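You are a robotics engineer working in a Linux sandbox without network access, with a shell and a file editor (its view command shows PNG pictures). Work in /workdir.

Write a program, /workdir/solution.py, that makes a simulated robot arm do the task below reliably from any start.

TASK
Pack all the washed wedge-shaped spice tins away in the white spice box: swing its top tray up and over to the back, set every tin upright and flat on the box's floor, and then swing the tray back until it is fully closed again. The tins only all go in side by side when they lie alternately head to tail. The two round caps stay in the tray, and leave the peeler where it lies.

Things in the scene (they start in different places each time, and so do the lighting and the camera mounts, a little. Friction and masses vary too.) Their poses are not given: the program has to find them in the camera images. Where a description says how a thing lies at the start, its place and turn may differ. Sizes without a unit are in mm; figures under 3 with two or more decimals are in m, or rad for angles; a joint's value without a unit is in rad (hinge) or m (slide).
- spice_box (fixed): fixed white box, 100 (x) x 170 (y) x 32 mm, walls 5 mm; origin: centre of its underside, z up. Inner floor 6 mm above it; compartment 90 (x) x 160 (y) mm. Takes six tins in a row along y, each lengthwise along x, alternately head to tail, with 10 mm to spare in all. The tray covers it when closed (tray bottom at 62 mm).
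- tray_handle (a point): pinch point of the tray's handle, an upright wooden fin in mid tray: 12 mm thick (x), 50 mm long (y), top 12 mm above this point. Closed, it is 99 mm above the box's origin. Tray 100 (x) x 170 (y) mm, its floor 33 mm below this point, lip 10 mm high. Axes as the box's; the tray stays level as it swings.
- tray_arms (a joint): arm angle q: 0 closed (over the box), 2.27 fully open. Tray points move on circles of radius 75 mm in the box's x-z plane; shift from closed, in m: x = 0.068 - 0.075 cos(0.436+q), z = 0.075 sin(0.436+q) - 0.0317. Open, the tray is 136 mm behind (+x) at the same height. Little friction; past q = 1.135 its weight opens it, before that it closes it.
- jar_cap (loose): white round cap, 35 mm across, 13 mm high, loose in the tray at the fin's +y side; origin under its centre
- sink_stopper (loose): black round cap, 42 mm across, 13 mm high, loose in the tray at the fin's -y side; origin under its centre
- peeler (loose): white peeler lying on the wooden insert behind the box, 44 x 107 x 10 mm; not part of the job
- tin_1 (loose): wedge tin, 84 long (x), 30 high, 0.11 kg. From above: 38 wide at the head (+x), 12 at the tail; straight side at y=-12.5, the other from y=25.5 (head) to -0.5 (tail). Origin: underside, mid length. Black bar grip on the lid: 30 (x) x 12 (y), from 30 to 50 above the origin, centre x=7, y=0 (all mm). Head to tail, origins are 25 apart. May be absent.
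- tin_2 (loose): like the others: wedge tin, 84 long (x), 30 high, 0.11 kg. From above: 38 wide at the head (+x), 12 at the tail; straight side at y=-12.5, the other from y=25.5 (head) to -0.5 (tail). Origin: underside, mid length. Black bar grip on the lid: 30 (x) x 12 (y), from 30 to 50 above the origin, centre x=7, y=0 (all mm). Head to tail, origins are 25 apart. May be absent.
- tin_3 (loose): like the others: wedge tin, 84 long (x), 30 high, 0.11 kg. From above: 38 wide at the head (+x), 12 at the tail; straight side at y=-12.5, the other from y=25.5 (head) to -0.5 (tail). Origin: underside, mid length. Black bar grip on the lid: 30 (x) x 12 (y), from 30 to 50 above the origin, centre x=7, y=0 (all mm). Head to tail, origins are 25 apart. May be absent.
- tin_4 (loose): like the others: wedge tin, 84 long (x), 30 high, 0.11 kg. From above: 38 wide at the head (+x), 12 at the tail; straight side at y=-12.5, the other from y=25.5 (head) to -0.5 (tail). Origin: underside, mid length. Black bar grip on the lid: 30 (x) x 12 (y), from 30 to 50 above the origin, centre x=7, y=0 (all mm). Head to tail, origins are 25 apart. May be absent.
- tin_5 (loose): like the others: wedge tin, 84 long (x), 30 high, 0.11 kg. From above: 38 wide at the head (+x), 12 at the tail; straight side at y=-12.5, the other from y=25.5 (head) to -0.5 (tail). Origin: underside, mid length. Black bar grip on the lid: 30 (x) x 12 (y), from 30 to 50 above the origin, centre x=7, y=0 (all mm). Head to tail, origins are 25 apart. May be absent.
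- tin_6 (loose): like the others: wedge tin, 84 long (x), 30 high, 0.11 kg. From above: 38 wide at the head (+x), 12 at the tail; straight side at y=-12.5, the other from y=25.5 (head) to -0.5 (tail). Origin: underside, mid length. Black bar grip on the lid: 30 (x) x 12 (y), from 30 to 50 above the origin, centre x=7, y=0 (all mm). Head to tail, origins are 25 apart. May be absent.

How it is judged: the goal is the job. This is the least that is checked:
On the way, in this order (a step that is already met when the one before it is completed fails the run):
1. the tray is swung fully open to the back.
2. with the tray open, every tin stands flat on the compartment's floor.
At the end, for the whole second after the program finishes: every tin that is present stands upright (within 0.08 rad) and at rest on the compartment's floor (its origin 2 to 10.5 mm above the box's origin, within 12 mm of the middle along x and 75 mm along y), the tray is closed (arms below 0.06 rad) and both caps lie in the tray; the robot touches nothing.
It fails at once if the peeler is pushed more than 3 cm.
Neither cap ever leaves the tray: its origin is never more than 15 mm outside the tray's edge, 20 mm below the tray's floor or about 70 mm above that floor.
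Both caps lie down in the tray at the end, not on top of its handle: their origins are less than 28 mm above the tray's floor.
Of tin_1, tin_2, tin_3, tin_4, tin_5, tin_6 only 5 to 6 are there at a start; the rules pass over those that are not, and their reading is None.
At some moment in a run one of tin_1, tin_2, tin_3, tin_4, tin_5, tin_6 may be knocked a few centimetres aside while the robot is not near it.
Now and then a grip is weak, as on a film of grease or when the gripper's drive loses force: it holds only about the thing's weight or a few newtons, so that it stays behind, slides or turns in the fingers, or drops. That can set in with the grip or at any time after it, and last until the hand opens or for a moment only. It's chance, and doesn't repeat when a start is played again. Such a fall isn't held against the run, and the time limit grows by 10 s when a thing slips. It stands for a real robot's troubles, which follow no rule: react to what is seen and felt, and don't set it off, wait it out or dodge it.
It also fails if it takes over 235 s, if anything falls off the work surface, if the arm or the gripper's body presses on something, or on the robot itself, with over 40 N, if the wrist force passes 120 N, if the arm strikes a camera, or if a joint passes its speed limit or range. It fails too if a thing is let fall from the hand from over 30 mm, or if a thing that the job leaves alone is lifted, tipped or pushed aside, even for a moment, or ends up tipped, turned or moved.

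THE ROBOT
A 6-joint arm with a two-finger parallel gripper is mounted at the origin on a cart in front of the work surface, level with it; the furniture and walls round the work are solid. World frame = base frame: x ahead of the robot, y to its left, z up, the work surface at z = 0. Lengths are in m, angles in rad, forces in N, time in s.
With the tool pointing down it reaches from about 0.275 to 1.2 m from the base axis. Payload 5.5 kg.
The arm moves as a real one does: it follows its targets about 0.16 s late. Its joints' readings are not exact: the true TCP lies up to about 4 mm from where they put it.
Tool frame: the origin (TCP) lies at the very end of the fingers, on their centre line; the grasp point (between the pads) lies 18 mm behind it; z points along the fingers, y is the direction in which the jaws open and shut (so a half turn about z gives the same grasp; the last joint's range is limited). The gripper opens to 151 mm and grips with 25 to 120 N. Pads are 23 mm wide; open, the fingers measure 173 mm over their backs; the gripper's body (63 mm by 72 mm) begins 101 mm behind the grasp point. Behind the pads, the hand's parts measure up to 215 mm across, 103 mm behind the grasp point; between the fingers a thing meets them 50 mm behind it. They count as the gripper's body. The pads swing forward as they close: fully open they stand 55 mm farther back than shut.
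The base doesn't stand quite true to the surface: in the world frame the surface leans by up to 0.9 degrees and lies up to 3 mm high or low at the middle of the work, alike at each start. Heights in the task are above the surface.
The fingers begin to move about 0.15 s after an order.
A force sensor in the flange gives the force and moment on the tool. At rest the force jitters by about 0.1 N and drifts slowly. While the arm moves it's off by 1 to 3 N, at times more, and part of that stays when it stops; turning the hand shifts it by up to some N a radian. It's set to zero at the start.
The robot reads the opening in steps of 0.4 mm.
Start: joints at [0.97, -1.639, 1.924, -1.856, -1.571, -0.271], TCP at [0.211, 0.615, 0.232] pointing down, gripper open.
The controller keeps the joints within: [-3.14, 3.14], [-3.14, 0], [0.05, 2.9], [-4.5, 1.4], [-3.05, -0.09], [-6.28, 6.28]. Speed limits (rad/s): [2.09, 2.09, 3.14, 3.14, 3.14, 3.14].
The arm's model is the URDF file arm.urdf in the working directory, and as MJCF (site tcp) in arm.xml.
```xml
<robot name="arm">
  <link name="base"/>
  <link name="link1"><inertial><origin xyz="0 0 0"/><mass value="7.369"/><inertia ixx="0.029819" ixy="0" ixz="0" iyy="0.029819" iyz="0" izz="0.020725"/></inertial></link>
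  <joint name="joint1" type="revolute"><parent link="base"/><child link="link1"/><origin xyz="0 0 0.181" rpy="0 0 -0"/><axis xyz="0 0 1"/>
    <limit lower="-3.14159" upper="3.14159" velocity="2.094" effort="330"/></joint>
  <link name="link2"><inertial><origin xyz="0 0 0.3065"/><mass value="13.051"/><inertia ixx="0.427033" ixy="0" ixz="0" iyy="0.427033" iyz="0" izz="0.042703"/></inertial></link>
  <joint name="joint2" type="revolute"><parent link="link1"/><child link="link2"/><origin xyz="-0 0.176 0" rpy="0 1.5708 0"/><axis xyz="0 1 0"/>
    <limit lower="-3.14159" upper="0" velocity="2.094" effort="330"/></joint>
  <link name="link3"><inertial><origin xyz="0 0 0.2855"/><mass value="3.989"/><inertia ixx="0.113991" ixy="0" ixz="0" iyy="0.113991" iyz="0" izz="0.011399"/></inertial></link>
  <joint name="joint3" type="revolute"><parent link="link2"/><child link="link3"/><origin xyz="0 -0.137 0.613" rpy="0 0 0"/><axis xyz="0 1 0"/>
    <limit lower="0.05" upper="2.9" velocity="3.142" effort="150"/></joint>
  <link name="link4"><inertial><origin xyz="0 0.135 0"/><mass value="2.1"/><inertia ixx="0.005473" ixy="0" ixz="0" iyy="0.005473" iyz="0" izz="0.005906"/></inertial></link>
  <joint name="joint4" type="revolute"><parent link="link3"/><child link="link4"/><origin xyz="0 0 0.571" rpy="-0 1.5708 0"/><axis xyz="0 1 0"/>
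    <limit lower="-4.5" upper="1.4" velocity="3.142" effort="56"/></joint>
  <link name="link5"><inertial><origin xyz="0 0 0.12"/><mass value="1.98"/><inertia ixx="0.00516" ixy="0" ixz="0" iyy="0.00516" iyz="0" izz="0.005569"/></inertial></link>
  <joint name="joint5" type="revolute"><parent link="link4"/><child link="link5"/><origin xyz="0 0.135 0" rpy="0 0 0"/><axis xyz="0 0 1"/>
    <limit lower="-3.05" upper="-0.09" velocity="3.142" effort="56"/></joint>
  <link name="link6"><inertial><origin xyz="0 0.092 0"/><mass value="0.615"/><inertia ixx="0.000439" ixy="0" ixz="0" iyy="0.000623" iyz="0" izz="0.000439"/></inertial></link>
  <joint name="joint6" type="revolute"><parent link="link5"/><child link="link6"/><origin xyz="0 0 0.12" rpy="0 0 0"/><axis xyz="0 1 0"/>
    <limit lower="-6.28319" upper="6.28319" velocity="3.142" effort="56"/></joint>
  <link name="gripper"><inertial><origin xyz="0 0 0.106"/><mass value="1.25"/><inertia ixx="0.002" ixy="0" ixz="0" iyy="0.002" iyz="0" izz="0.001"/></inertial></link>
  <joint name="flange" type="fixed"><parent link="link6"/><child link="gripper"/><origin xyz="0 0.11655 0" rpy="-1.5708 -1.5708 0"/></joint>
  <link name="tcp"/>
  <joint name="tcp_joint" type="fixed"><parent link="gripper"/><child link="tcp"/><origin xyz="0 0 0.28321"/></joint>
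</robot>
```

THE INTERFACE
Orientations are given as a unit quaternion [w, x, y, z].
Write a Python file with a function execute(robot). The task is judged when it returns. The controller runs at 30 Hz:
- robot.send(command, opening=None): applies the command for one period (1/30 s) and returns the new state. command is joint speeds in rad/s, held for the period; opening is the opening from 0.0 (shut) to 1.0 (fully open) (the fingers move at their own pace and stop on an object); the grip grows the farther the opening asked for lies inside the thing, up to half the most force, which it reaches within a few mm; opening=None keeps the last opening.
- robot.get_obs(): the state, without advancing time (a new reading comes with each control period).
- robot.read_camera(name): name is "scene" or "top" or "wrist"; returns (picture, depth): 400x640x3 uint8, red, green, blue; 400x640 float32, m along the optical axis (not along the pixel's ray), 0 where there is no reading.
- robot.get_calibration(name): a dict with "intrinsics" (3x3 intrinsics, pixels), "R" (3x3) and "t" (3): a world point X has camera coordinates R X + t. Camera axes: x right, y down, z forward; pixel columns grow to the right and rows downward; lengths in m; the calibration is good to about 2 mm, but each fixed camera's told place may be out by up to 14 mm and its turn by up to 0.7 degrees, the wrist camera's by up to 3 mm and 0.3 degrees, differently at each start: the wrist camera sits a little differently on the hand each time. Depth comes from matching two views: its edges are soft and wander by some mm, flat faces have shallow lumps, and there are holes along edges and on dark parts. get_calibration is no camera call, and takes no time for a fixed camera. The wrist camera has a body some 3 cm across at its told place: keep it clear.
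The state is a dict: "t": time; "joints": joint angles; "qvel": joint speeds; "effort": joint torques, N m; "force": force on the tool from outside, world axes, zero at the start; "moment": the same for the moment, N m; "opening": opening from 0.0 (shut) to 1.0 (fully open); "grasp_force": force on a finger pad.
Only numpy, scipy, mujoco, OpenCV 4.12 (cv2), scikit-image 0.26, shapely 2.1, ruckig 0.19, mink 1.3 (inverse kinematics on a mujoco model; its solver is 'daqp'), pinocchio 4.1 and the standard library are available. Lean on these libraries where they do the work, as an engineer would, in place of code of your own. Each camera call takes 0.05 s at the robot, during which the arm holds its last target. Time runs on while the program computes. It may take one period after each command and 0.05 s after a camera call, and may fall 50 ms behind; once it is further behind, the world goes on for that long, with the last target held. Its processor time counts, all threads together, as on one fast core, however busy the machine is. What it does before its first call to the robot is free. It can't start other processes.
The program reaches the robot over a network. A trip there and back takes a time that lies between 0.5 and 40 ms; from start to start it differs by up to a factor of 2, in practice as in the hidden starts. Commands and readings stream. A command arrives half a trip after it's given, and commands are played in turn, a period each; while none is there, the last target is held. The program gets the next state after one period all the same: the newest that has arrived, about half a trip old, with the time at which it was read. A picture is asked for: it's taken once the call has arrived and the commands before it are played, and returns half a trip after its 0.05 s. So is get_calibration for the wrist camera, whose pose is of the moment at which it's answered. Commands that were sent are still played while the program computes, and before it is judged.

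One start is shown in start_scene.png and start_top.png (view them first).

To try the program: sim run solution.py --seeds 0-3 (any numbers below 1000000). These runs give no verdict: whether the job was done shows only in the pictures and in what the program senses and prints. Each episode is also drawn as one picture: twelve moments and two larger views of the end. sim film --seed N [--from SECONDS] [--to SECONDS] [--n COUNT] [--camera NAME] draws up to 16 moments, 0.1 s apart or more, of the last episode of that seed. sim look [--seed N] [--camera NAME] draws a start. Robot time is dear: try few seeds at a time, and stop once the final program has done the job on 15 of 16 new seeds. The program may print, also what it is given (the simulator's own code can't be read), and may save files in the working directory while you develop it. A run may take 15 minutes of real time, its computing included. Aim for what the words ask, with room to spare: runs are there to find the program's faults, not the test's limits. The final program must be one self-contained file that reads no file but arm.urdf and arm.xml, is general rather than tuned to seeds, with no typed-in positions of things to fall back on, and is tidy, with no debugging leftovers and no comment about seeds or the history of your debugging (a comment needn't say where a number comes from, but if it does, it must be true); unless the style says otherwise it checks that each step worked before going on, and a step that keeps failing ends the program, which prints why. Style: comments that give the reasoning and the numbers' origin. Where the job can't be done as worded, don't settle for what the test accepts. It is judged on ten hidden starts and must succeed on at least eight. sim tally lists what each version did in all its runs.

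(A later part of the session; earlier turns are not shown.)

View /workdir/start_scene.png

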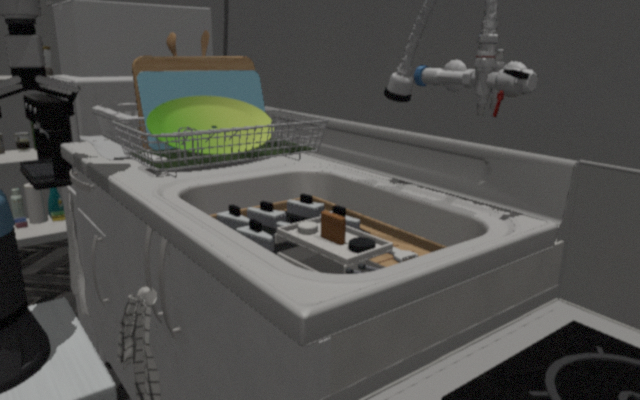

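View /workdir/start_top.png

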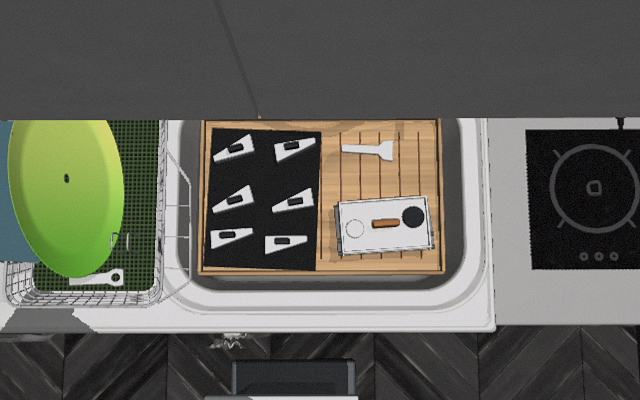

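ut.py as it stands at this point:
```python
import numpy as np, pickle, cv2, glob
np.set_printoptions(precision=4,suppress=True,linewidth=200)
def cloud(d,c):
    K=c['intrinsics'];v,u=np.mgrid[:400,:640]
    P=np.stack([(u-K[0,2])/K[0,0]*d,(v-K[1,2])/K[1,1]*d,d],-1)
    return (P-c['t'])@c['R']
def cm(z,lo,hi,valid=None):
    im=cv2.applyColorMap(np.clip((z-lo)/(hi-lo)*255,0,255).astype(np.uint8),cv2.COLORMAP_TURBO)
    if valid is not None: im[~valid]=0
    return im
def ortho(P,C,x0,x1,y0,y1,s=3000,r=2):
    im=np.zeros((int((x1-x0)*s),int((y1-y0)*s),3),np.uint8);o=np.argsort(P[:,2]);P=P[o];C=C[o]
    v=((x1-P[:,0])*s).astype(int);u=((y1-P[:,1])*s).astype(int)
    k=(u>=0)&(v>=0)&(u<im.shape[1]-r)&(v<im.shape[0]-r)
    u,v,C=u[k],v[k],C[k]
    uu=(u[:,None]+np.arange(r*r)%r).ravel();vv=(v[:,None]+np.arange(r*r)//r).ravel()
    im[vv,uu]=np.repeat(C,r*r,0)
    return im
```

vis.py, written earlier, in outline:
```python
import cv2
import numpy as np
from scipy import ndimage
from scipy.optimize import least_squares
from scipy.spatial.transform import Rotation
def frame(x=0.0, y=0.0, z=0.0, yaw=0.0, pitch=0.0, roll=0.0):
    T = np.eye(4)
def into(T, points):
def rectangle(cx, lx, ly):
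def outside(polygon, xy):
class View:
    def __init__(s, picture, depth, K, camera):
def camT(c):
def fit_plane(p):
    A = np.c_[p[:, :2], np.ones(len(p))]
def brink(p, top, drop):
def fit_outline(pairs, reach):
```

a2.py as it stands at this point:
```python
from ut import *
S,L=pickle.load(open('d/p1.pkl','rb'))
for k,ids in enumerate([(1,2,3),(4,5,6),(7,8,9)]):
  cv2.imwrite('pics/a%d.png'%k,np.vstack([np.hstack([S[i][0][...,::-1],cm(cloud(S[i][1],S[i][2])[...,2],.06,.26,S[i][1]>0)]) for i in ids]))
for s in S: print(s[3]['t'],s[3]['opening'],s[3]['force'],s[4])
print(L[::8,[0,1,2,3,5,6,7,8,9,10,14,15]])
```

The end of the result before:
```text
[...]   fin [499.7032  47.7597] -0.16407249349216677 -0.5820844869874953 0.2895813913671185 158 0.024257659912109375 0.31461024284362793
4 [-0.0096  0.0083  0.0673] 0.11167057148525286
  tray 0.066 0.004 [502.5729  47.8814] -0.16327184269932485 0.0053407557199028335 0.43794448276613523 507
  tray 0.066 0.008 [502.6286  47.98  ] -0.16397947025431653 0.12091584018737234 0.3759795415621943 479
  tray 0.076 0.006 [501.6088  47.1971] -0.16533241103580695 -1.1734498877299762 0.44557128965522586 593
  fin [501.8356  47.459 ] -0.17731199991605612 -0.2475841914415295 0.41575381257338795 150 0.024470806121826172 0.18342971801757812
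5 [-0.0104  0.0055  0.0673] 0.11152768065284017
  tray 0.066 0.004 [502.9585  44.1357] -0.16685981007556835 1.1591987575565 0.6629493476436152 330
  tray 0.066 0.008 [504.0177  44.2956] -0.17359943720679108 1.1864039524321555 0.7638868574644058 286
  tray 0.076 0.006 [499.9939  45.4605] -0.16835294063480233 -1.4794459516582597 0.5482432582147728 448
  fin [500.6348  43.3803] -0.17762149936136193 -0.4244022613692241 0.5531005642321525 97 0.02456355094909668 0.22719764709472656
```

```bash
cd /workdir; cat base.py vis.py > p2.py; cat >> p2.py <<'E'
def execute(robot):
    a=Arm(robot)
    im,d,c=a.shot('top');P=cloud(d,c);hsv=cv2.cvtColor(im,cv2.COLOR_RGB2HSV)
    wood=(hsv[...,0]>5)&(hsv[...,0]<25)&(hsv[...,1]>70)&(d>0)
    z0=np.median(P[wood,2]);pl=wood&(abs(P[...,2]-z0)<.015)
    lo,hi=np.percentile(P[pl],[2,98],axis=0)
    fin=wood&(P[...,2]>z0+.08)&(P[...,2]<z0+.13)&(P[...,:2]>lo[:2]).all(-1)&(P[...,:2]<hi[:2]).all(-1)
    f=np.median(P[fin],0);print(z0,lo,hi,f,fin.sum())
    ym=(lo[1]+hi[1])/2; ymat=ym-np.sign(f[1]-ym)*.11
    a.op=.2
    a.move(a.pose+[0,0,.12,0])
    a.move([.38,.1,.35,0.3]);
    def look():
        im,d,c=a.shot();return View(im,d,c['intrinsics'],camT(c))
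    a.move([f[0]-.06,f[1],.225,0]); V=look()
    p=V.points;k=(np.hypot(*(p[...,:2]-f[:2]).T).T<.06)&(p[...,2]>z0+.09)&(p[...,2]<z0+.13)
    top=np.percentile(p[k,2],70);k&=p[...,2]>top-.004;m=p[k].mean(0);ax=np.linalg.svd(p[k,:2]-m[:2],full_matrices=False)[2][1];ax*=np.sign(ax[0])
    T0=frame(m[0],m[1],top-.111,np.arctan2(ax[1],ax[0]))
    def fit(V):
      T=T0
      for reach in (.01,.003):
        p=into(T,V.points);p[...,2]=np.where((p[...,2]>.066)&(p[...,2]<.08),.066,p[...,2])
        w,r=fit_outline([(rectangle(0,.1,.17),brink(p,.066,.006))],reach);T=T@frame(w[0],w[1],0,w[2])
      return np.r_[T[:3,3],np.arctan2(T[1,0],T[0,0])]
    b0=fit(V)
    a.move([b0[0]+.06,b0[1],.22,np.pi]); V=look();b1=fit(V);b=(b0+b1)/2;print(b0,b1)
    yaw=b[3];ex=np.array([np.cos(yaw),np.sin(yaw),0])
    a.op=0.;a.move([b[0],b[1],.22,yaw+np.pi/2]);a.wait(.3);a.move([b[0],b[1],b[2]+.118,yaw+np.pi/2]);a.wait(.4)
    f0=a.o['force'];n0=len(a.log)
    while a.o['force'][2]-f0[2]<5 and a.pose[2]>b[2]+.104: a.step(a.pose-[0,0,.004*DT,0])
    a.wait(.4);print('touch',np.array(a.log)[n0::2,[3,7,10]]-[b[2]+.111,b[2]+.111,f0[2]])
    a.move([b[0],b[1],b[2]+.12,yaw+np.pi/2]);a.op=.2;a.wait(.5)
    a.move([b[0],b[1],b[2]+.085,yaw+np.pi/2]);a.wait(.4);f0=a.o['force'];p0=a.pose.copy();n0=len(a.log)
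    for op in (.085,.075,.07):
        a.op=op;a.wait(.5);print(op,a.o['opening'],a.o['grasp_force'],a.o['force']-f0)
    off=np.zeros(3);N=210
    for i in range(N+1):
        s=i/N;q=2.26*(3*s*s-2*s**3);an=.436+q
        rad=-np.cos(an)*ex+[0,0,np.sin(an)];F=a.o['force']-f0;tan=np.sin(an)*ex+[0,0,np.cos(an)]
        G=F-tan*(F@tan);n=np.linalg.norm(G);off+=G*max(0,1-3/max(n,1e-6))*1e-4*DT
        a.step(np.r_[p0[:3]+.075*rad+.068*ex-[0,0,.0317]+off,p0[3]])
        if i%8==0:print('%.2f'%q,np.round([F@rad,F@tan],1),F.round(1),(off*1000).round(2),a.o['grasp_force'])
        if np.linalg.norm(F)>60:break
    a.wait(.4);print(a.o['force']-f0);a.op=.2;a.wait(.5);a.move(np.r_[a.pose[:2],.215,a.pose[3]])
    a.move([b[0]+.04,b[1],.21,np.pi+yaw]);look()
    a.move([b[0]+.03,b[1],.16,np.pi+yaw]);look()
    a.move([b[0]-.04,b[1],.20,yaw]);look()
    a.move([b[0],b[1]-.03,.20,np.pi/2]);look()
    a.move([.44,ymat-.04,.33,np.pi/2]);look();a.shot('scene')
    pickle.dump((a.shots,np.array(a.log),b),open('d/p2.pkl','wb'))
E
sed -i 's/^DT=1\/30/DT=1\/30;np.set_printoptions(precision=4,suppress=True,linewidth=200)/' p2.py
time sim run p2.py --seeds 0; cat > a2.py <<'E'
from ut import *
S,L,b=pickle.load(open('d/p2.pkl','rb'))
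for k,ids in enumerate([(3,4,5),(6,7,8)]):
  cv2.imwrite('pics/a%d.png'%k,np.vstack([np.hstack([S[i][0][...,::-1],cm(cloud(S[i][1],S[i][2])[...,2],.07,.2,S[i][1]>0)]) for i in ids]))
E
python3 a2.py
```

View /workdir/pics/a0.png

View /workdir/pics/a1.png

```text
seed 0: ran (38.68 s, 0.19 s of it while the program computed)
  peaks (forces smoothed over 0.04 s; joint_speed as a share of its limit): {'wrist_N': 12.63, 'joint_speed': 0.52}
  printed:
    0.09382349679820859 [ 0.4068 -0.3321  0.0843] [0.7198 0.1534 0.1073] [0.5124 0.0383 0.1991] 231
    [ 0.5049  0.0434  0.089  -0.1609] [ 0.5106  0.0449  0.089  -0.1625]
    touch [[ 0.0069  0.0071 -0.0864]
     [ 0.0066  0.007  -0.1209]
     [ 0.0063  0.0069  0.1112]
     [ 0.0061  0.0067  0.5985]
     [ 0.0058  0.0064  0.3731]
     [ 0.0055  0.0062  0.3777]
     [ 0.0053  0.0059  0.1382]
     [ 0.005   0.0056  0.3648]
     [ 0.0047  0.0054 -0.005 ]
     [ 0.0045  0.0051  0.0698]
     [ 0.0042  0.0048  0.2285]
     [ 0.0039  0.0045 -0.0285]
     [ 0.0037  0.0043  0.0382]
     [ 0.0034  0.004   0.2826]
     [ 0.0031  0.0038  0.1733]
     [ 0.0029  0.0035  0.415 ]
     [ 0.0026  0.0033  0.2148]
     [ 0.0023  0.003   0.4853]
     [ 0.0021  0.0027  0.5159]
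     [ 0.0018  0.0024  0.4358]
     [ 0.0015  0.0022  0.2011]
     [ 0.0013  0.0019  0.517 ]
     [ 0.001   0.0016  0.3075]
     [ 0.0007  0.0013  0.4871]
     [ 0.0005  0.0011  0.6617]
     [ 0.0002  0.0008  0.3853]
     [-0.0001  0.0005  0.5217]
     [-0.0003  0.0003  0.3417]
     [-0.0006 -0.      0.2671]
     [-0.0009 -0.0002  0.3052]
     [-0.0011 -0.0005  0.4713]
     [-0.0014 -0.0007  0.471 ]
     [-0.0017 -0.001   0.2246]
     [-0.0019 -0.0013  0.0718]
     [-0.0022 -0.0015  4.0374]
     [-0.0023 -0.0016  7.3949]
     [-0.0023 -0.0016  9.8937]
     [-0.0023 -0.0017 11.2111]
     [-0.0023 -0.0017 11.633 ]
     [-0.0023 -0.0017 11.6217]
     [-0.0023 -0.0017 11.7256]]
    0.085 0.08522546419098144 0.7009700685739517 [ 1.6954 -0.0163 -0.8779]
    0.075 0.0777055702917772 9.39383827149868 [ 4.5255 -0.4906 -1.3319]
    0.07 0.07269230769230771 17.556746900081635 [ 4.069  -0.2479 -0.1337]
    0.00 [-3.7  1.6] [ 4.1 -0.2 -0.1] [ 0. -0. -0.] 17.557296752929688
    0.01 [-4.4  0.4] [ 4.1 -0.4 -1.6] [ 0.02 -0.   -0.01] 17.33985275030136
    0.04 [-6.8 -2.6] [ 4.8 -0.6 -5.4] [ 0.11 -0.01 -0.05] 17.07034483551979
    0.08 [-5.1 -2.5] [ 3.1 -0.6 -4.7] [ 0.18 -0.02 -0.09] 17.160774171352386
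    0.14 [-4.7 -2.8] [ 2.4 -0.2 -4.9] [ 0.22 -0.03 -0.12] 17.200841009616852
    0.21 [-4.5 -2.4] [ 2.1 -0.7 -4.6] [ 0.25 -0.03 -0.14] 17.239009737968445
    0.30 [-3.1 -2.6] [ 0.5 -0.4 -4. ] [ 0.26 -0.04 -0.15] 17.298375964164734
    0.40 [-3.2 -2.8] [-0.  -1.  -4.2] [ 0.27 -0.05 -0.16] 17.34624445438385
    0.50 [-2.3 -2.5] [-0.8 -1.2 -3.4] [ 0.27 -0.05 -0.16] 17.40224540233612
    0.61 [-2.8 -2.2] [-0.7 -1.3 -3.5] [ 0.27 -0.05 -0.17] 17.43683785200119
    0.73 [-2.9 -1.4] [-0.6 -2.6 -3.2] [ 0.28 -0.06 -0.17] 17.443605065345764
    0.86 [-2.4 -1.1] [-0.8 -2.3 -2.6] [ 0.28 -0.06 -0.18] 17.475483119487762
    0.99 [-2.2 -1.7] [-1.8 -2.9 -2.5] [ 0.28 -0.08 -0.2 ] 17.469338178634644
    1.11 [-2.5  0. ] [-0.4 -3.2 -2.5] [ 0.28 -0.11 -0.22] 17.465237975120544
    1.24 [-2.1 -0.1] [-0.9 -3.3 -2. ] [ 0.27 -0.12 -0.23] 17.4692702293396
    1.37 [-2.8  0.2] [-1.  -3.1 -2.7] [ 0.27 -0.14 -0.25] 17.469471395015717
    1.50 [-2.1  0.4] [-1.  -4.2 -2.1] [ 0.26 -0.17 -0.26] 17.46595412492752
    1.62 [-2.1  1.4] [-0.4 -3.7 -2.5] [ 0.25 -0.2  -0.28] 17.466881275177002
    1.73 [-2.   1.2] [-0.7 -3.8 -2.3] [ 0.23 -0.22 -0.29] 17.46172070503235
    1.84 [-1.9  1.5] [-0.8 -4.5 -2.4] [ 0.22 -0.26 -0.31] 17.462661266326904
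    1.94 [-1.5  1.1] [-0.9 -3.4 -1.8] [ 0.21 -0.28 -0.31] 17.463846802711487
    2.02 [-1.5  1.3] [-0.9 -3.3 -1.9] [ 0.19 -0.31 -0.32] 17.463423013687134
    2.10 [-0.9  1.9] [-0.3 -4.  -2.1] [ 0.18 -0.33 -0.32] 17.462754249572754
    2.16 [-0.8  2. ] [-0.2 -3.7 -2.1] [ 0.17 -0.36 -0.33] 17.461186051368713
    2.21 [-0.9  2. ] [-0.4 -3.6 -2.2] [ 0.17 -0.37 -0.33] 17.45885968208313
    2.25 [0.1 2.2] [ 0.5 -3.8 -2. ] [ 0.17 -0.38 -0.33] 17.455287873744965
    2.26 [-0.4  1.9] [-0.1 -3.4 -1.9] [ 0.16 -0.41 -0.33] 17.45671033859253
    [-0.3157 -3.2471 -1.9074]
seed 0 drawn, picture: /workdir/pics/film_4_0.png
1 run

real	1m2.894s
user	0m0.040s
sys	0m0.019s
```

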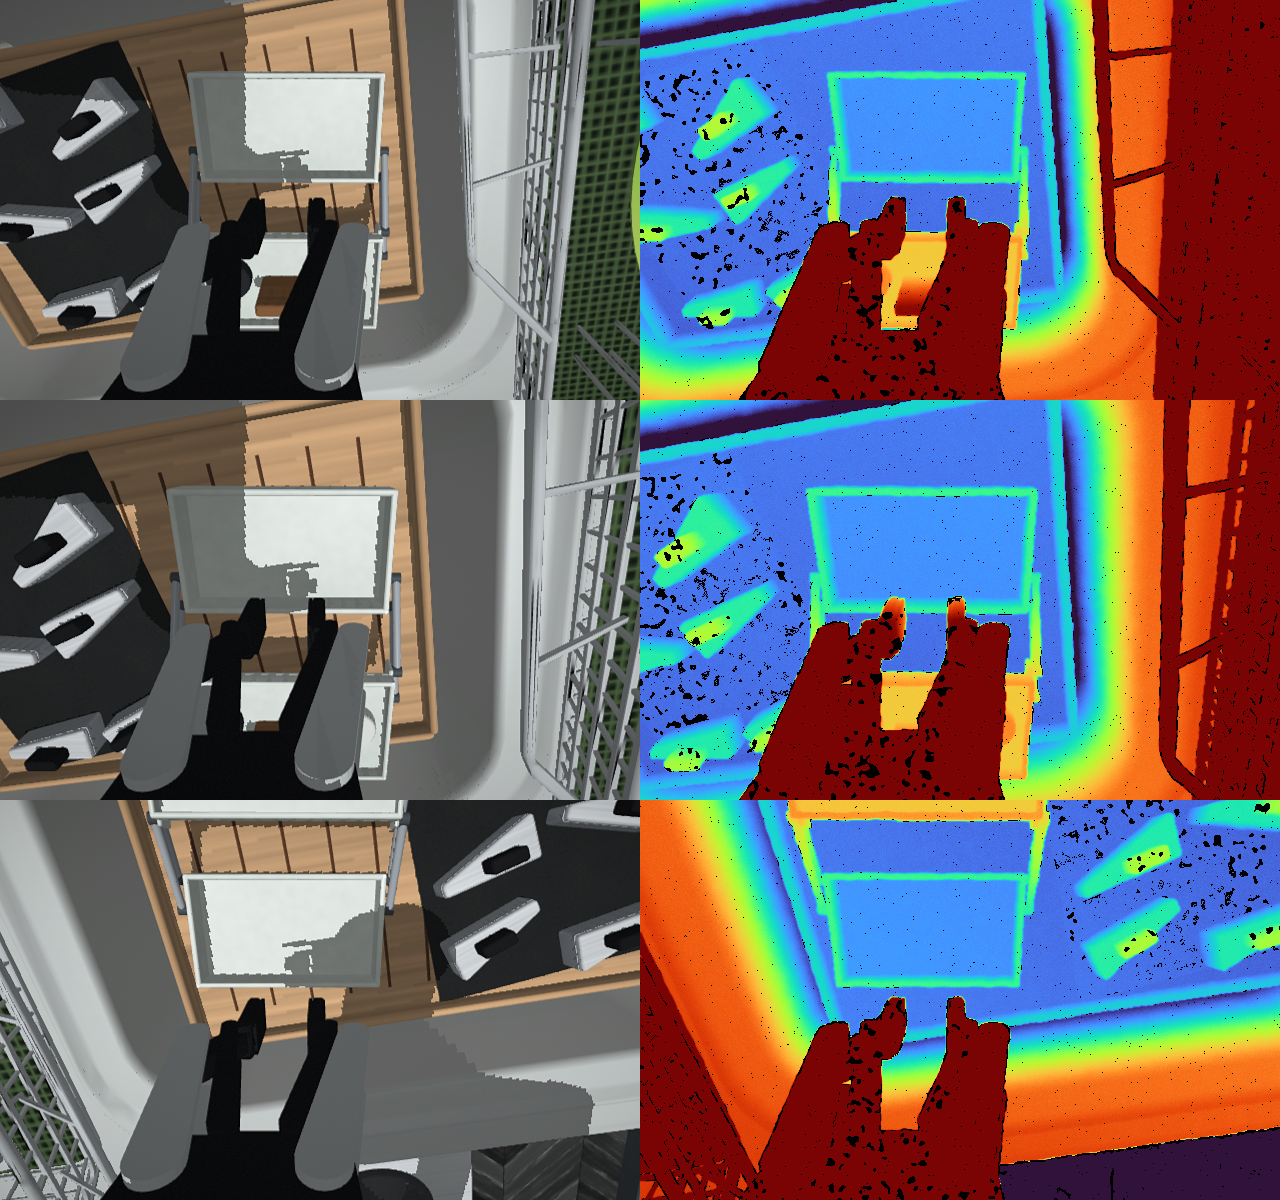

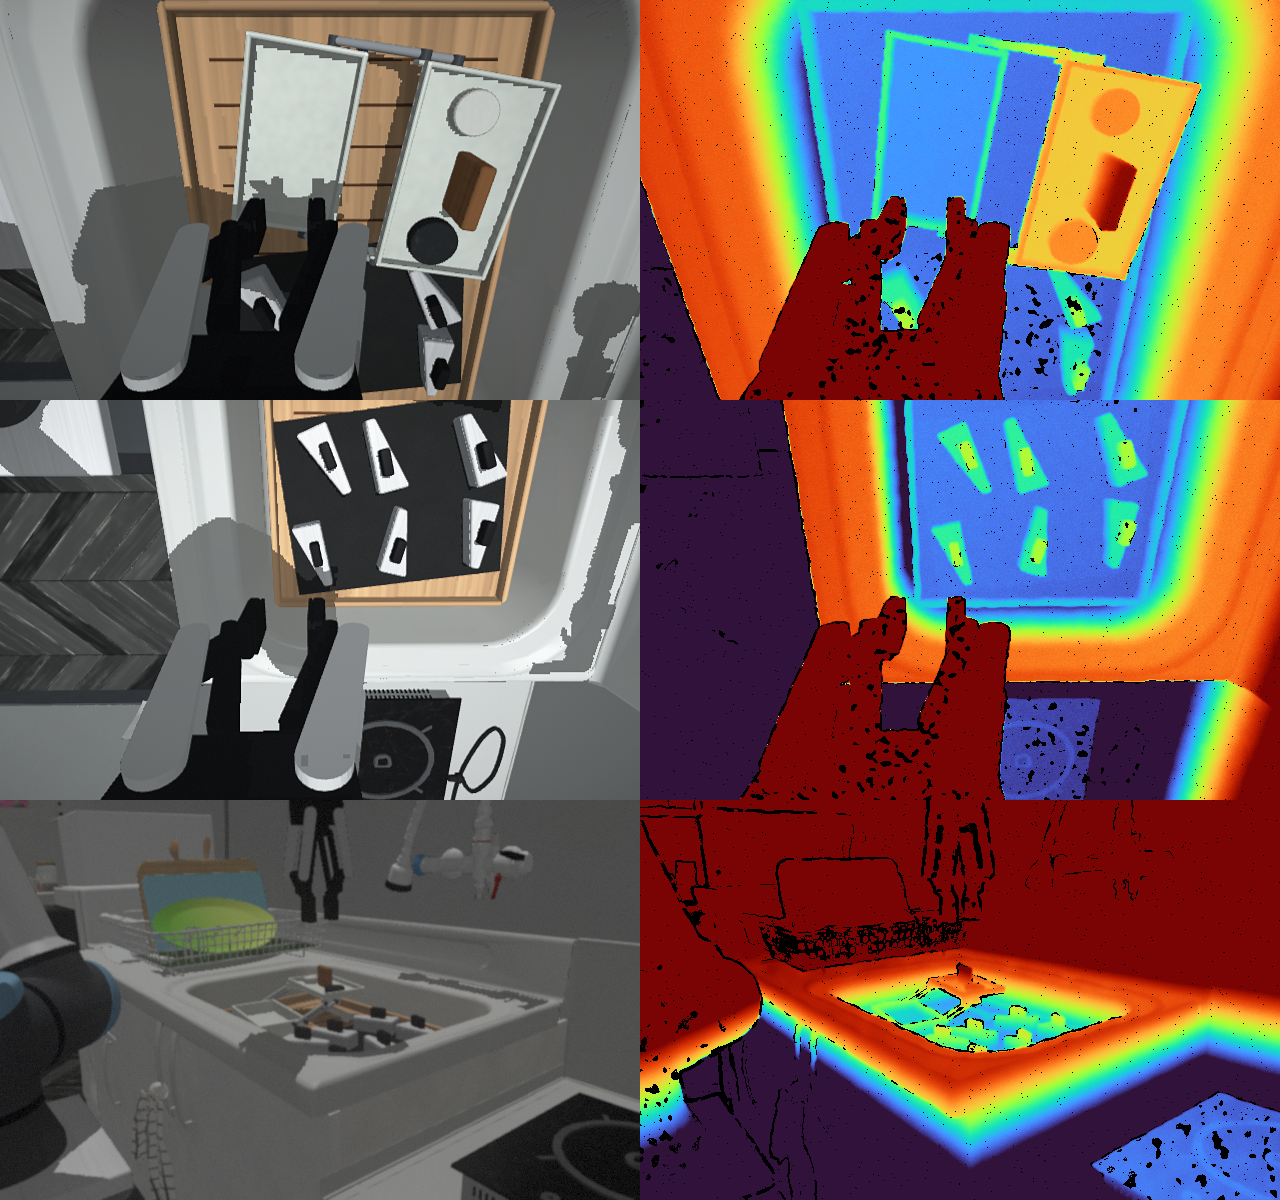

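```bash
cd /workdir; cat > a5.py <<'E'
from ut import *
from vis import *
S,L,b=pickle.load(open('d/p2.pkl','rb'))
T0=frame(*b)
out=[]
for i in (3,4,5,6):
    im,d,c=S[i][:3];V=View(im,d,c['intrinsics'],camT(c))
    for drop in (.003,.006):
      T=T0
      for reach in (.008,.004,.004):
        p=into(T,V.points).reshape(-1,3)
        k=(abs(outside(rectangle(0,.095,.165),p[:,:2]))<reach)&(p[:,2]<.036)&(p[:,2]>.024);top=np.percentile(p[k,2],70)
        k&=p[:,2]>top-drop
        w,r=fit_outline([(rectangle(0,.095,.165),p[k,:2])],reach);T=T@frame(w[0],w[1],0,w[2])
      print(i,drop,(np.linalg.inv(T0)@T)[:2,3]*1000,np.arctan2(T[1,0],T[0,0]),w[3]*1000,np.median(abs(r))*1000,len(r),top,np.median(p[outside(rectangle(0,.07,.14),p[:,:2])<0,2]))
    k=(p[:,2]<.12)&V.valid.ravel()
    if i in (3,5,6):out.append(ortho(p[k],cm(p[k,2][:,None],0,.1)[:,0],-.07,.2,-.13,.13,2200,3))
    if i==5:
        for x in np.arange(0,.14,.01):
            for sg in (1,-1):
              k=(abs(p[:,0]-x)<.003)&(p[:,1]*sg>.087)&(p[:,1]*sg<.105)&(p[:,2]>.015)&(p[:,2]<.1)
              if k.any():print('   ',x,sg,p[k,2].max().round(4),np.percentile(p[k,1]*sg,95).round(4))
cv2.imwrite('pics/a.png',np.vstack([np.hstack(out),cv2.resize(S[4][0][70:260,140:430,::-1],(out[0].shape[1]*3,1100))]))
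im,d,c,o,pose=S[3];V=View(im,d,c['intrinsics'],camT(c))
p=into(frame(*pose,0,np.pi),V.points)[V.valid]
for z in np.arange(0,-.16,-.01):
    k=(abs(p[:,2]-z)<.005)
    if k.any():print(z.round(3),np.percentile(p[k,0],[50,98]),np.percentile(p[k&(abs(p[:,1])<.1),1],[1,99]))
E
OMP_NUM_THREADS=1 python3 a5.py
```

View /workdir/pics/a.png

```text
3 0.003 [0.7243 0.812 ] -0.1668274463945173 -0.5959847255341102 1.012782228046914 2800 0.03116621852984856 0.2410166331978938
3 0.006 [0.5532 1.0358] -0.16702561123735282 -0.8009135415862332 1.1288128996391769 3467 0.031176538221963607 0.24101266140542837
4 0.003 [0.664  0.7767] -0.16489708583016532 -0.5784783223578995 1.0964540891084136 3758 0.03127111467617974 0.18332915675949624
4 0.006 [0.4286 0.9815] -0.1644703826319505 -0.8160330712340242 1.1510849138378791 4581 0.0312793543473394 0.1832853719584695
5 0.003 [-1.2052 -0.8077] -0.16597594592970893 -0.7249096311946854 0.9719070137664543 3048 0.03140031234931111 0.22944825405109845
5 0.006 [-1.0803 -1.0091] -0.1660368874718037 -0.9287211178664969 1.0526579844711699 3742 0.031407533963441 0.22954790332548317
    0.0 1 0.0262 0.0894
    0.01 1 0.0253 0.0914
    0.02 1 0.033 0.0951
    0.02 -1 0.0307 0.094
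    0.03 1 0.037 0.0959
    0.03 -1 0.0348 0.0936
    0.04 1 0.0411 0.095
    0.04 -1 0.039 0.0949
    0.05 1 0.0474 0.0953
    0.05 -1 0.0438 0.0965
    0.06 1 0.0513 0.0938
    0.06 -1 0.0483 0.0941
    0.07 1 0.0554 0.0941
    0.07 -1 0.0525 0.0958
    0.08 1 0.0602 0.0953
    0.08 -1 0.0586 0.0964
    0.09 1 0.0686 0.1011
    0.09 -1 0.0615 0.1
    0.1 1 0.0563 0.0927
    0.1 -1 0.0595 0.0975
6 0.003 [ 0.7255 -0.8535] -0.16327513064123034 -0.7643621061554199 0.9836457205626243 2481 0.03169801114532592 0.22900225513327613
6 0.006 [ 0.7856 -0.6031] -0.163412203837019 -0.967720860943006 1.0994726011886204 3019 0.03170067311893527 0.22904251991571611
0.0 [-0.0043  0.1246] [-0.0735  0.0596]
-0.01 [0.0039 0.1235] [-0.0478  0.0579]
-0.02 [0.0121 0.1232] [-0.058   0.0924]
-0.03 [0.006 0.119] [-0.0399  0.0985]
-0.04 [0.0101 0.1198] [-0.0349  0.09  ]
-0.05 [0.0117 0.1125] [-0.0444  0.0988]
-0.06 [0.032  0.1171] [-0.0495  0.0987]
-0.07 [0.0188 0.1141] [-0.0452  0.0992]
-0.08 [0.0473 0.1159] [-0.042  0.098]
-0.09 [0.018  0.0199] [-0.0415  0.0447]
-0.1 [0.0184 0.0198] [-0.042   0.0427]
-0.11 [0.0189 0.02  ] [-0.0378  0.041 ]
-0.12 [0.0189 0.02  ] [-0.0361  0.0393]
-0.13 [0.019  0.0201] [-0.0345  0.0374]
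-0.14 [0.0186 0.0201] [-0.0321  0.0354]
-0.15 [0.0164 0.0201] [-0.0304  0.0341]
```

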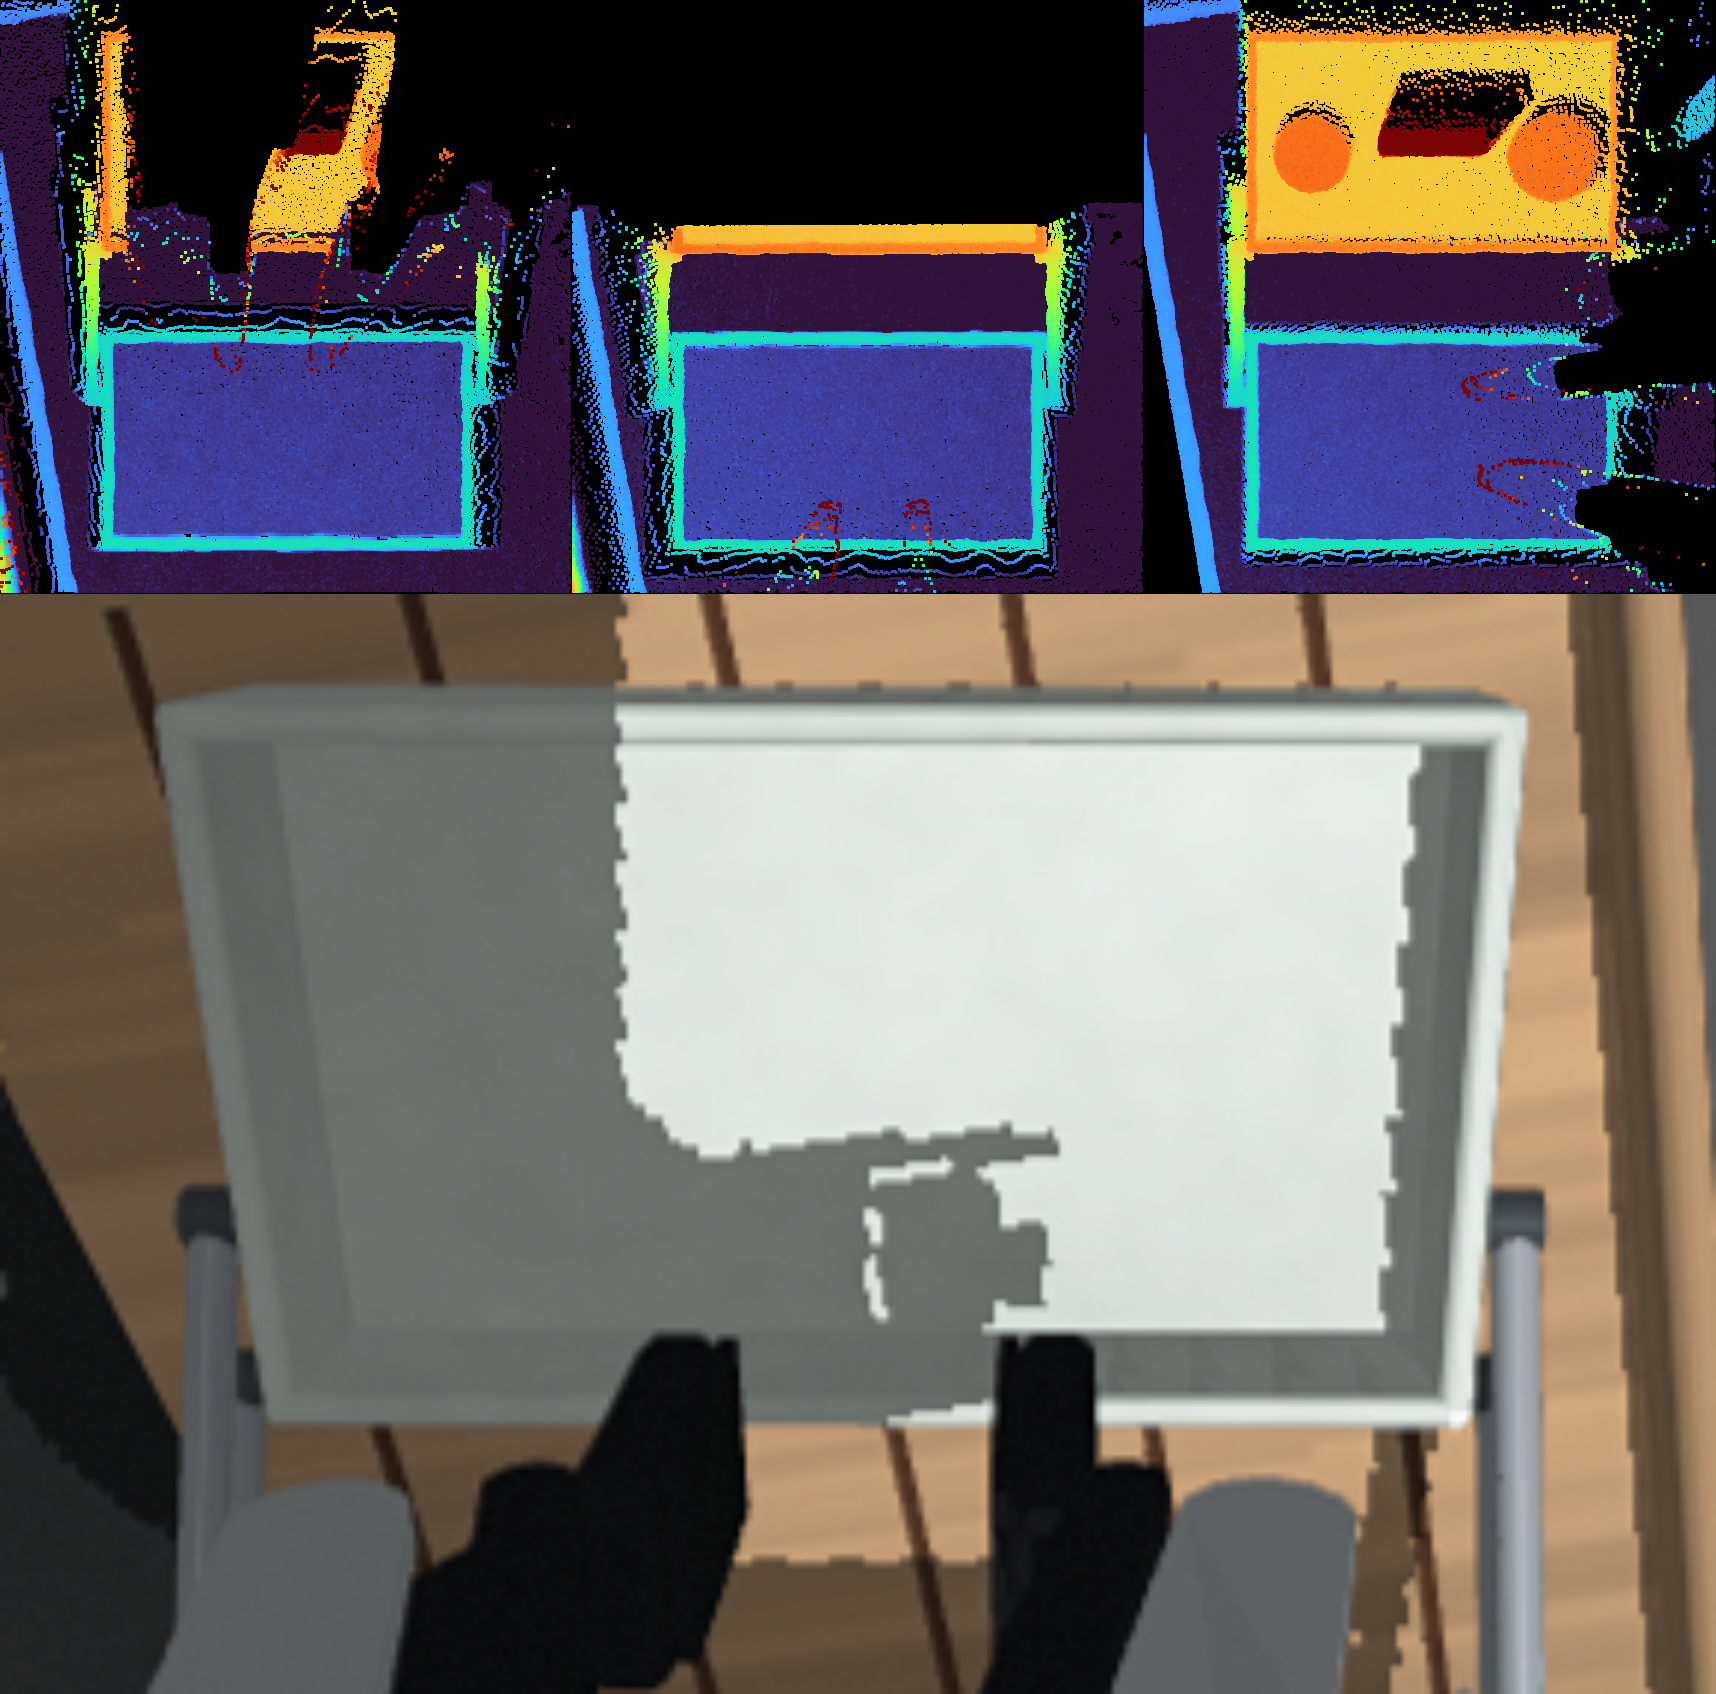

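```bash
cd /workdir; cat > a6.py <<'E'
from ut import *
from vis import *
S,L,b=pickle.load(open('d/p2.pkl','rb'))
T0=frame(*b)
for i in (1,2):
    im,d,c=S[i][:3];V=View(im,d,c['intrinsics'],camT(c))
    for drop in (.003,.005):
      T=T0
      for reach in (.008,.004,.004):
        p=into(T,V.points).reshape(-1,3)
        k=(abs(outside(rectangle(0,.097,.167),p[:,:2]))<reach)&(p[:,2]<.08)&(p[:,2]>.07);top=np.percentile(p[k,2],70)
        k&=p[:,2]>top-drop
        w,r=fit_outline([(rectangle(0,.097,.167),p[k,:2])],reach);T=T@frame(w[0],w[1],0,w[2])
      print(i,drop,(np.linalg.inv(T0)@T)[:2,3]*1000,np.arctan2(T[1,0],T[0,0]),w[3]*1000,np.median(abs(r))*1000,len(r),top)
for i in (3,5):
  im,d,c=S[i][:3];P=cloud(d,c);z=P[...,2];fl=(cv2.dilate(z,np.ones((3,3)))-cv2.erode(z,np.ones((3,3)))<.01)
  P=P[fl&(d>.2)&(P[...,1]>.13)]
  for x in np.arange(.42,.68,.04):
    print(i,round(x,2),[ (z,round(float(np.percentile(P[k,1],.5)),3)) for z in (.18,.21,.24,.27) if (k:=(abs(P[:,0]-x)<.02)&(P[:,2]>z)&(P[:,2]<z+.03)).any()])
im,d,c,o,pose=S[3];V=View(im,d,c['intrinsics'],camT(c))
p=into(frame(*pose,0,np.pi),V.points)[V.valid];p=p[(abs(p[:,0])<.03)&(abs(p[:,1])<.07)]
for z in np.arange(0,-.1,-.01):
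    k=(abs(p[:,2]-z)<.005)
    if k.any():print(z.round(3),np.percentile(p[k,0],[50,98]),np.percentile(p[k,1],[2,98]))
E
OMP_NUM_THREADS=1 python3 a6.py
```

```text
1 0.003 [-1.0167 -1.2357] -0.1640457028011002 -1.3210640629555876 0.7322530660555833 2778 0.07564989032523278
1 0.005 [-0.9949 -1.2785] -0.1646513660557982 -1.463799205357892 0.7824915047793604 3329 0.07564989032523278
2 0.003 [1.4538 0.8848] -0.16264916516656458 -1.2604509413059368 0.7504454982397528 2800 0.0750380524190623
2 0.005 [1.4008 0.9239] -0.16307681804621313 -1.4054016166494563 0.7977691270877398 3372 0.07503805241906228
3 0.42 []
3 0.46 [(0.18, 0.211), (0.21, 0.21)]
3 0.5 [(0.18, 0.211), (0.21, 0.204)]
3 0.54 [(0.18, 0.211), (0.21, 0.203), (0.24, 0.198)]
3 0.58 [(0.18, 0.211), (0.21, 0.203), (0.24, 0.195)]
3 0.62 [(0.18, 0.211), (0.21, 0.204), (0.24, 0.19), (0.27, 0.184)]
3 0.66 [(0.18, 0.211), (0.21, 0.203), (0.24, 0.19), (0.27, 0.184)]
5 0.42 [(0.18, 0.21), (0.21, 0.201), (0.24, 0.177), (0.27, 0.165)]
5 0.46 [(0.18, 0.209), (0.21, 0.201), (0.24, 0.194)]
5 0.5 [(0.18, 0.21), (0.21, 0.201), (0.24, 0.195)]
5 0.54 [(0.18, 0.209), (0.21, 0.209)]
5 0.58 [(0.18, 0.219)]
5 0.62 []
5 0.66 []
0.0 [0.0026 0.0092] [-0.0309  0.0521]
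-0.01 [0.0093 0.011 ] [-0.042   0.0353]
-0.02 [0.0085 0.011 ] [-0.0376  0.0334]
-0.03 [0.0087 0.0112] [-0.0295  0.0292]
-0.04 [0.0062 0.0114] [-0.0281  0.0307]
-0.05 [0.0061 0.0128] [-0.0396  0.0414]
-0.06 [0.0117 0.0191] [-0.044   0.0463]
-0.07 [0.0117 0.0197] [-0.0441  0.0474]
-0.08 [0.0132 0.0199] [-0.0425  0.0462]
-0.09 [0.018  0.0199] [-0.0406  0.044 ]
```

```bash
cd /workdir; cat > a7.py <<'E'
from ut import *
from vis import *
S,L=pickle.load(open('d/p1.pkl','rb'));S2,L,b=pickle.load(open('d/p2.pkl','rb'))
out=[]
for SS in (S[1:6],S2[1:7],S[:1],S2[:1]):
  Q=[]
  for s in SS:
    im,d,c,o,pose=s;P=cloud(d,c);z=P[...,2];fl=(cv2.dilate(d,np.ones((3,3)))-cv2.erode(d,np.ones((3,3)))<.01)
    P=P[fl&(d>0)&(np.hypot(P[...,0]-pose[0],P[...,1]-pose[1])>(.115 if o['opening']>.5 else .06))&(z<.5)];Q.append(P)
  P=np.vstack(Q);im=ortho(P,cm(P[:,2:],.05,.35)[:,0],.3,.8,.05,.3,1600,3)
  for y in (.1,.15,.2,.25):cv2.line(im,(int((.3-y)*1600),0),(int((.3-y)*1600),800),(255,255,255))
  out.append(im)
  for x in np.arange(.36,.72,.03):
    k=(abs(P[:,0]-x)<.015)&(P[:,2]>.21)&(P[:,1]>.125)
    if k.any():print(P[k][np.argsort(P[k,1])[min(3,k.sum()-1)]],end='')
  print()
cv2.imwrite('pics/a.png',np.hstack(out))
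E
OMP_NUM_THREADS=1 python3 a7.py
```

View /workdir/pics/a.png

```text
[0.3743 0.1516 0.2907][0.3964 0.1327 0.2911][0.4191 0.1332 0.2912][0.4405 0.1339 0.291 ][0.4656 0.1348 0.2913][0.5002 0.1358 0.2916][0.5387 0.1368 0.2921][0.5561 0.1405 0.2909][0.6026 0.1952 0.2513][0.6416 0.1974 0.2583][0.6527 0.1972 0.2467][0.6804 0.1973 0.2457]
[0.3737 0.1519 0.2908][0.3972 0.1326 0.2904][0.4125 0.133  0.2921][0.4423 0.1333 0.2909][0.4797 0.1335 0.2929][0.5084 0.1341 0.2929][0.5318 0.1348 0.2918][0.5552 0.1383 0.291 ][0.5852 0.1608 0.2876][0.6164 0.1827 0.2843][0.6581 0.1837 0.2831][0.6833 0.1901 0.2681]
[0.3674 0.2669 0.2101][0.3767 0.2879 0.2133][0.4142 0.2056 0.274 ][0.4357 0.3135 0.2333][0.4821 0.299  0.2125][0.5155 0.2983 0.2103][0.5412 0.3001 0.2119][0.556  0.3073 0.2136][0.6071 0.3165 0.2106][0.6317 0.3225 0.2106][0.6468 0.3244 0.2113]
[0.363  0.2196 0.2356][0.3951 0.2236 0.2144][0.4262 0.1897 0.2847][0.4533 0.2242 0.2112][0.4751 0.1909 0.2772][0.5135 0.2231 0.2159][0.5411 0.2217 0.2177][0.5571 0.2239 0.2101][0.5942 0.2242 0.2136][0.6364 0.2223 0.211 ][0.6476 0.2223 0.2125][0.6785 0.2252 0.2118]
```

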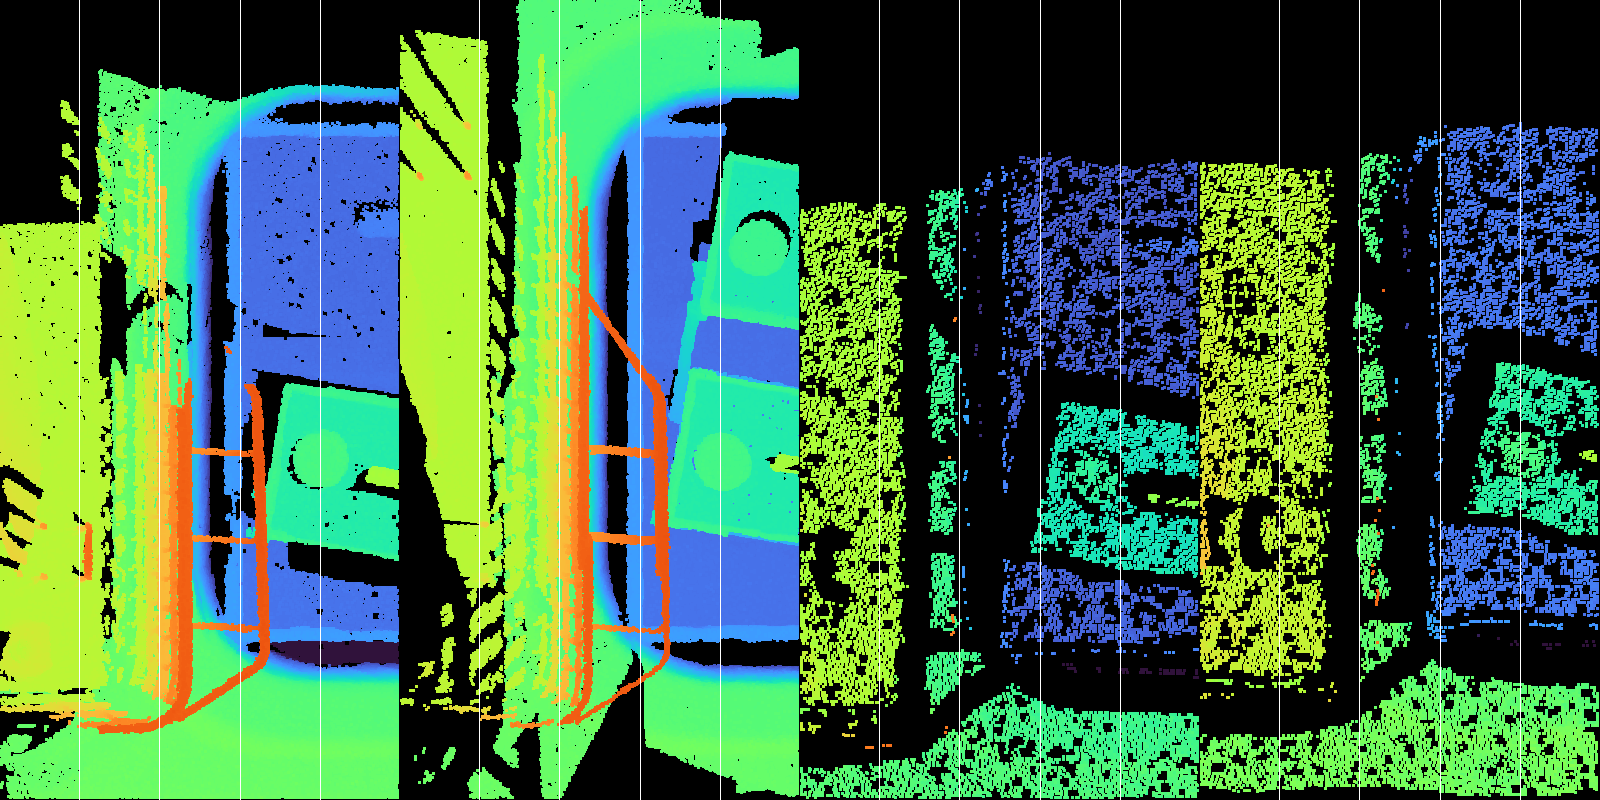

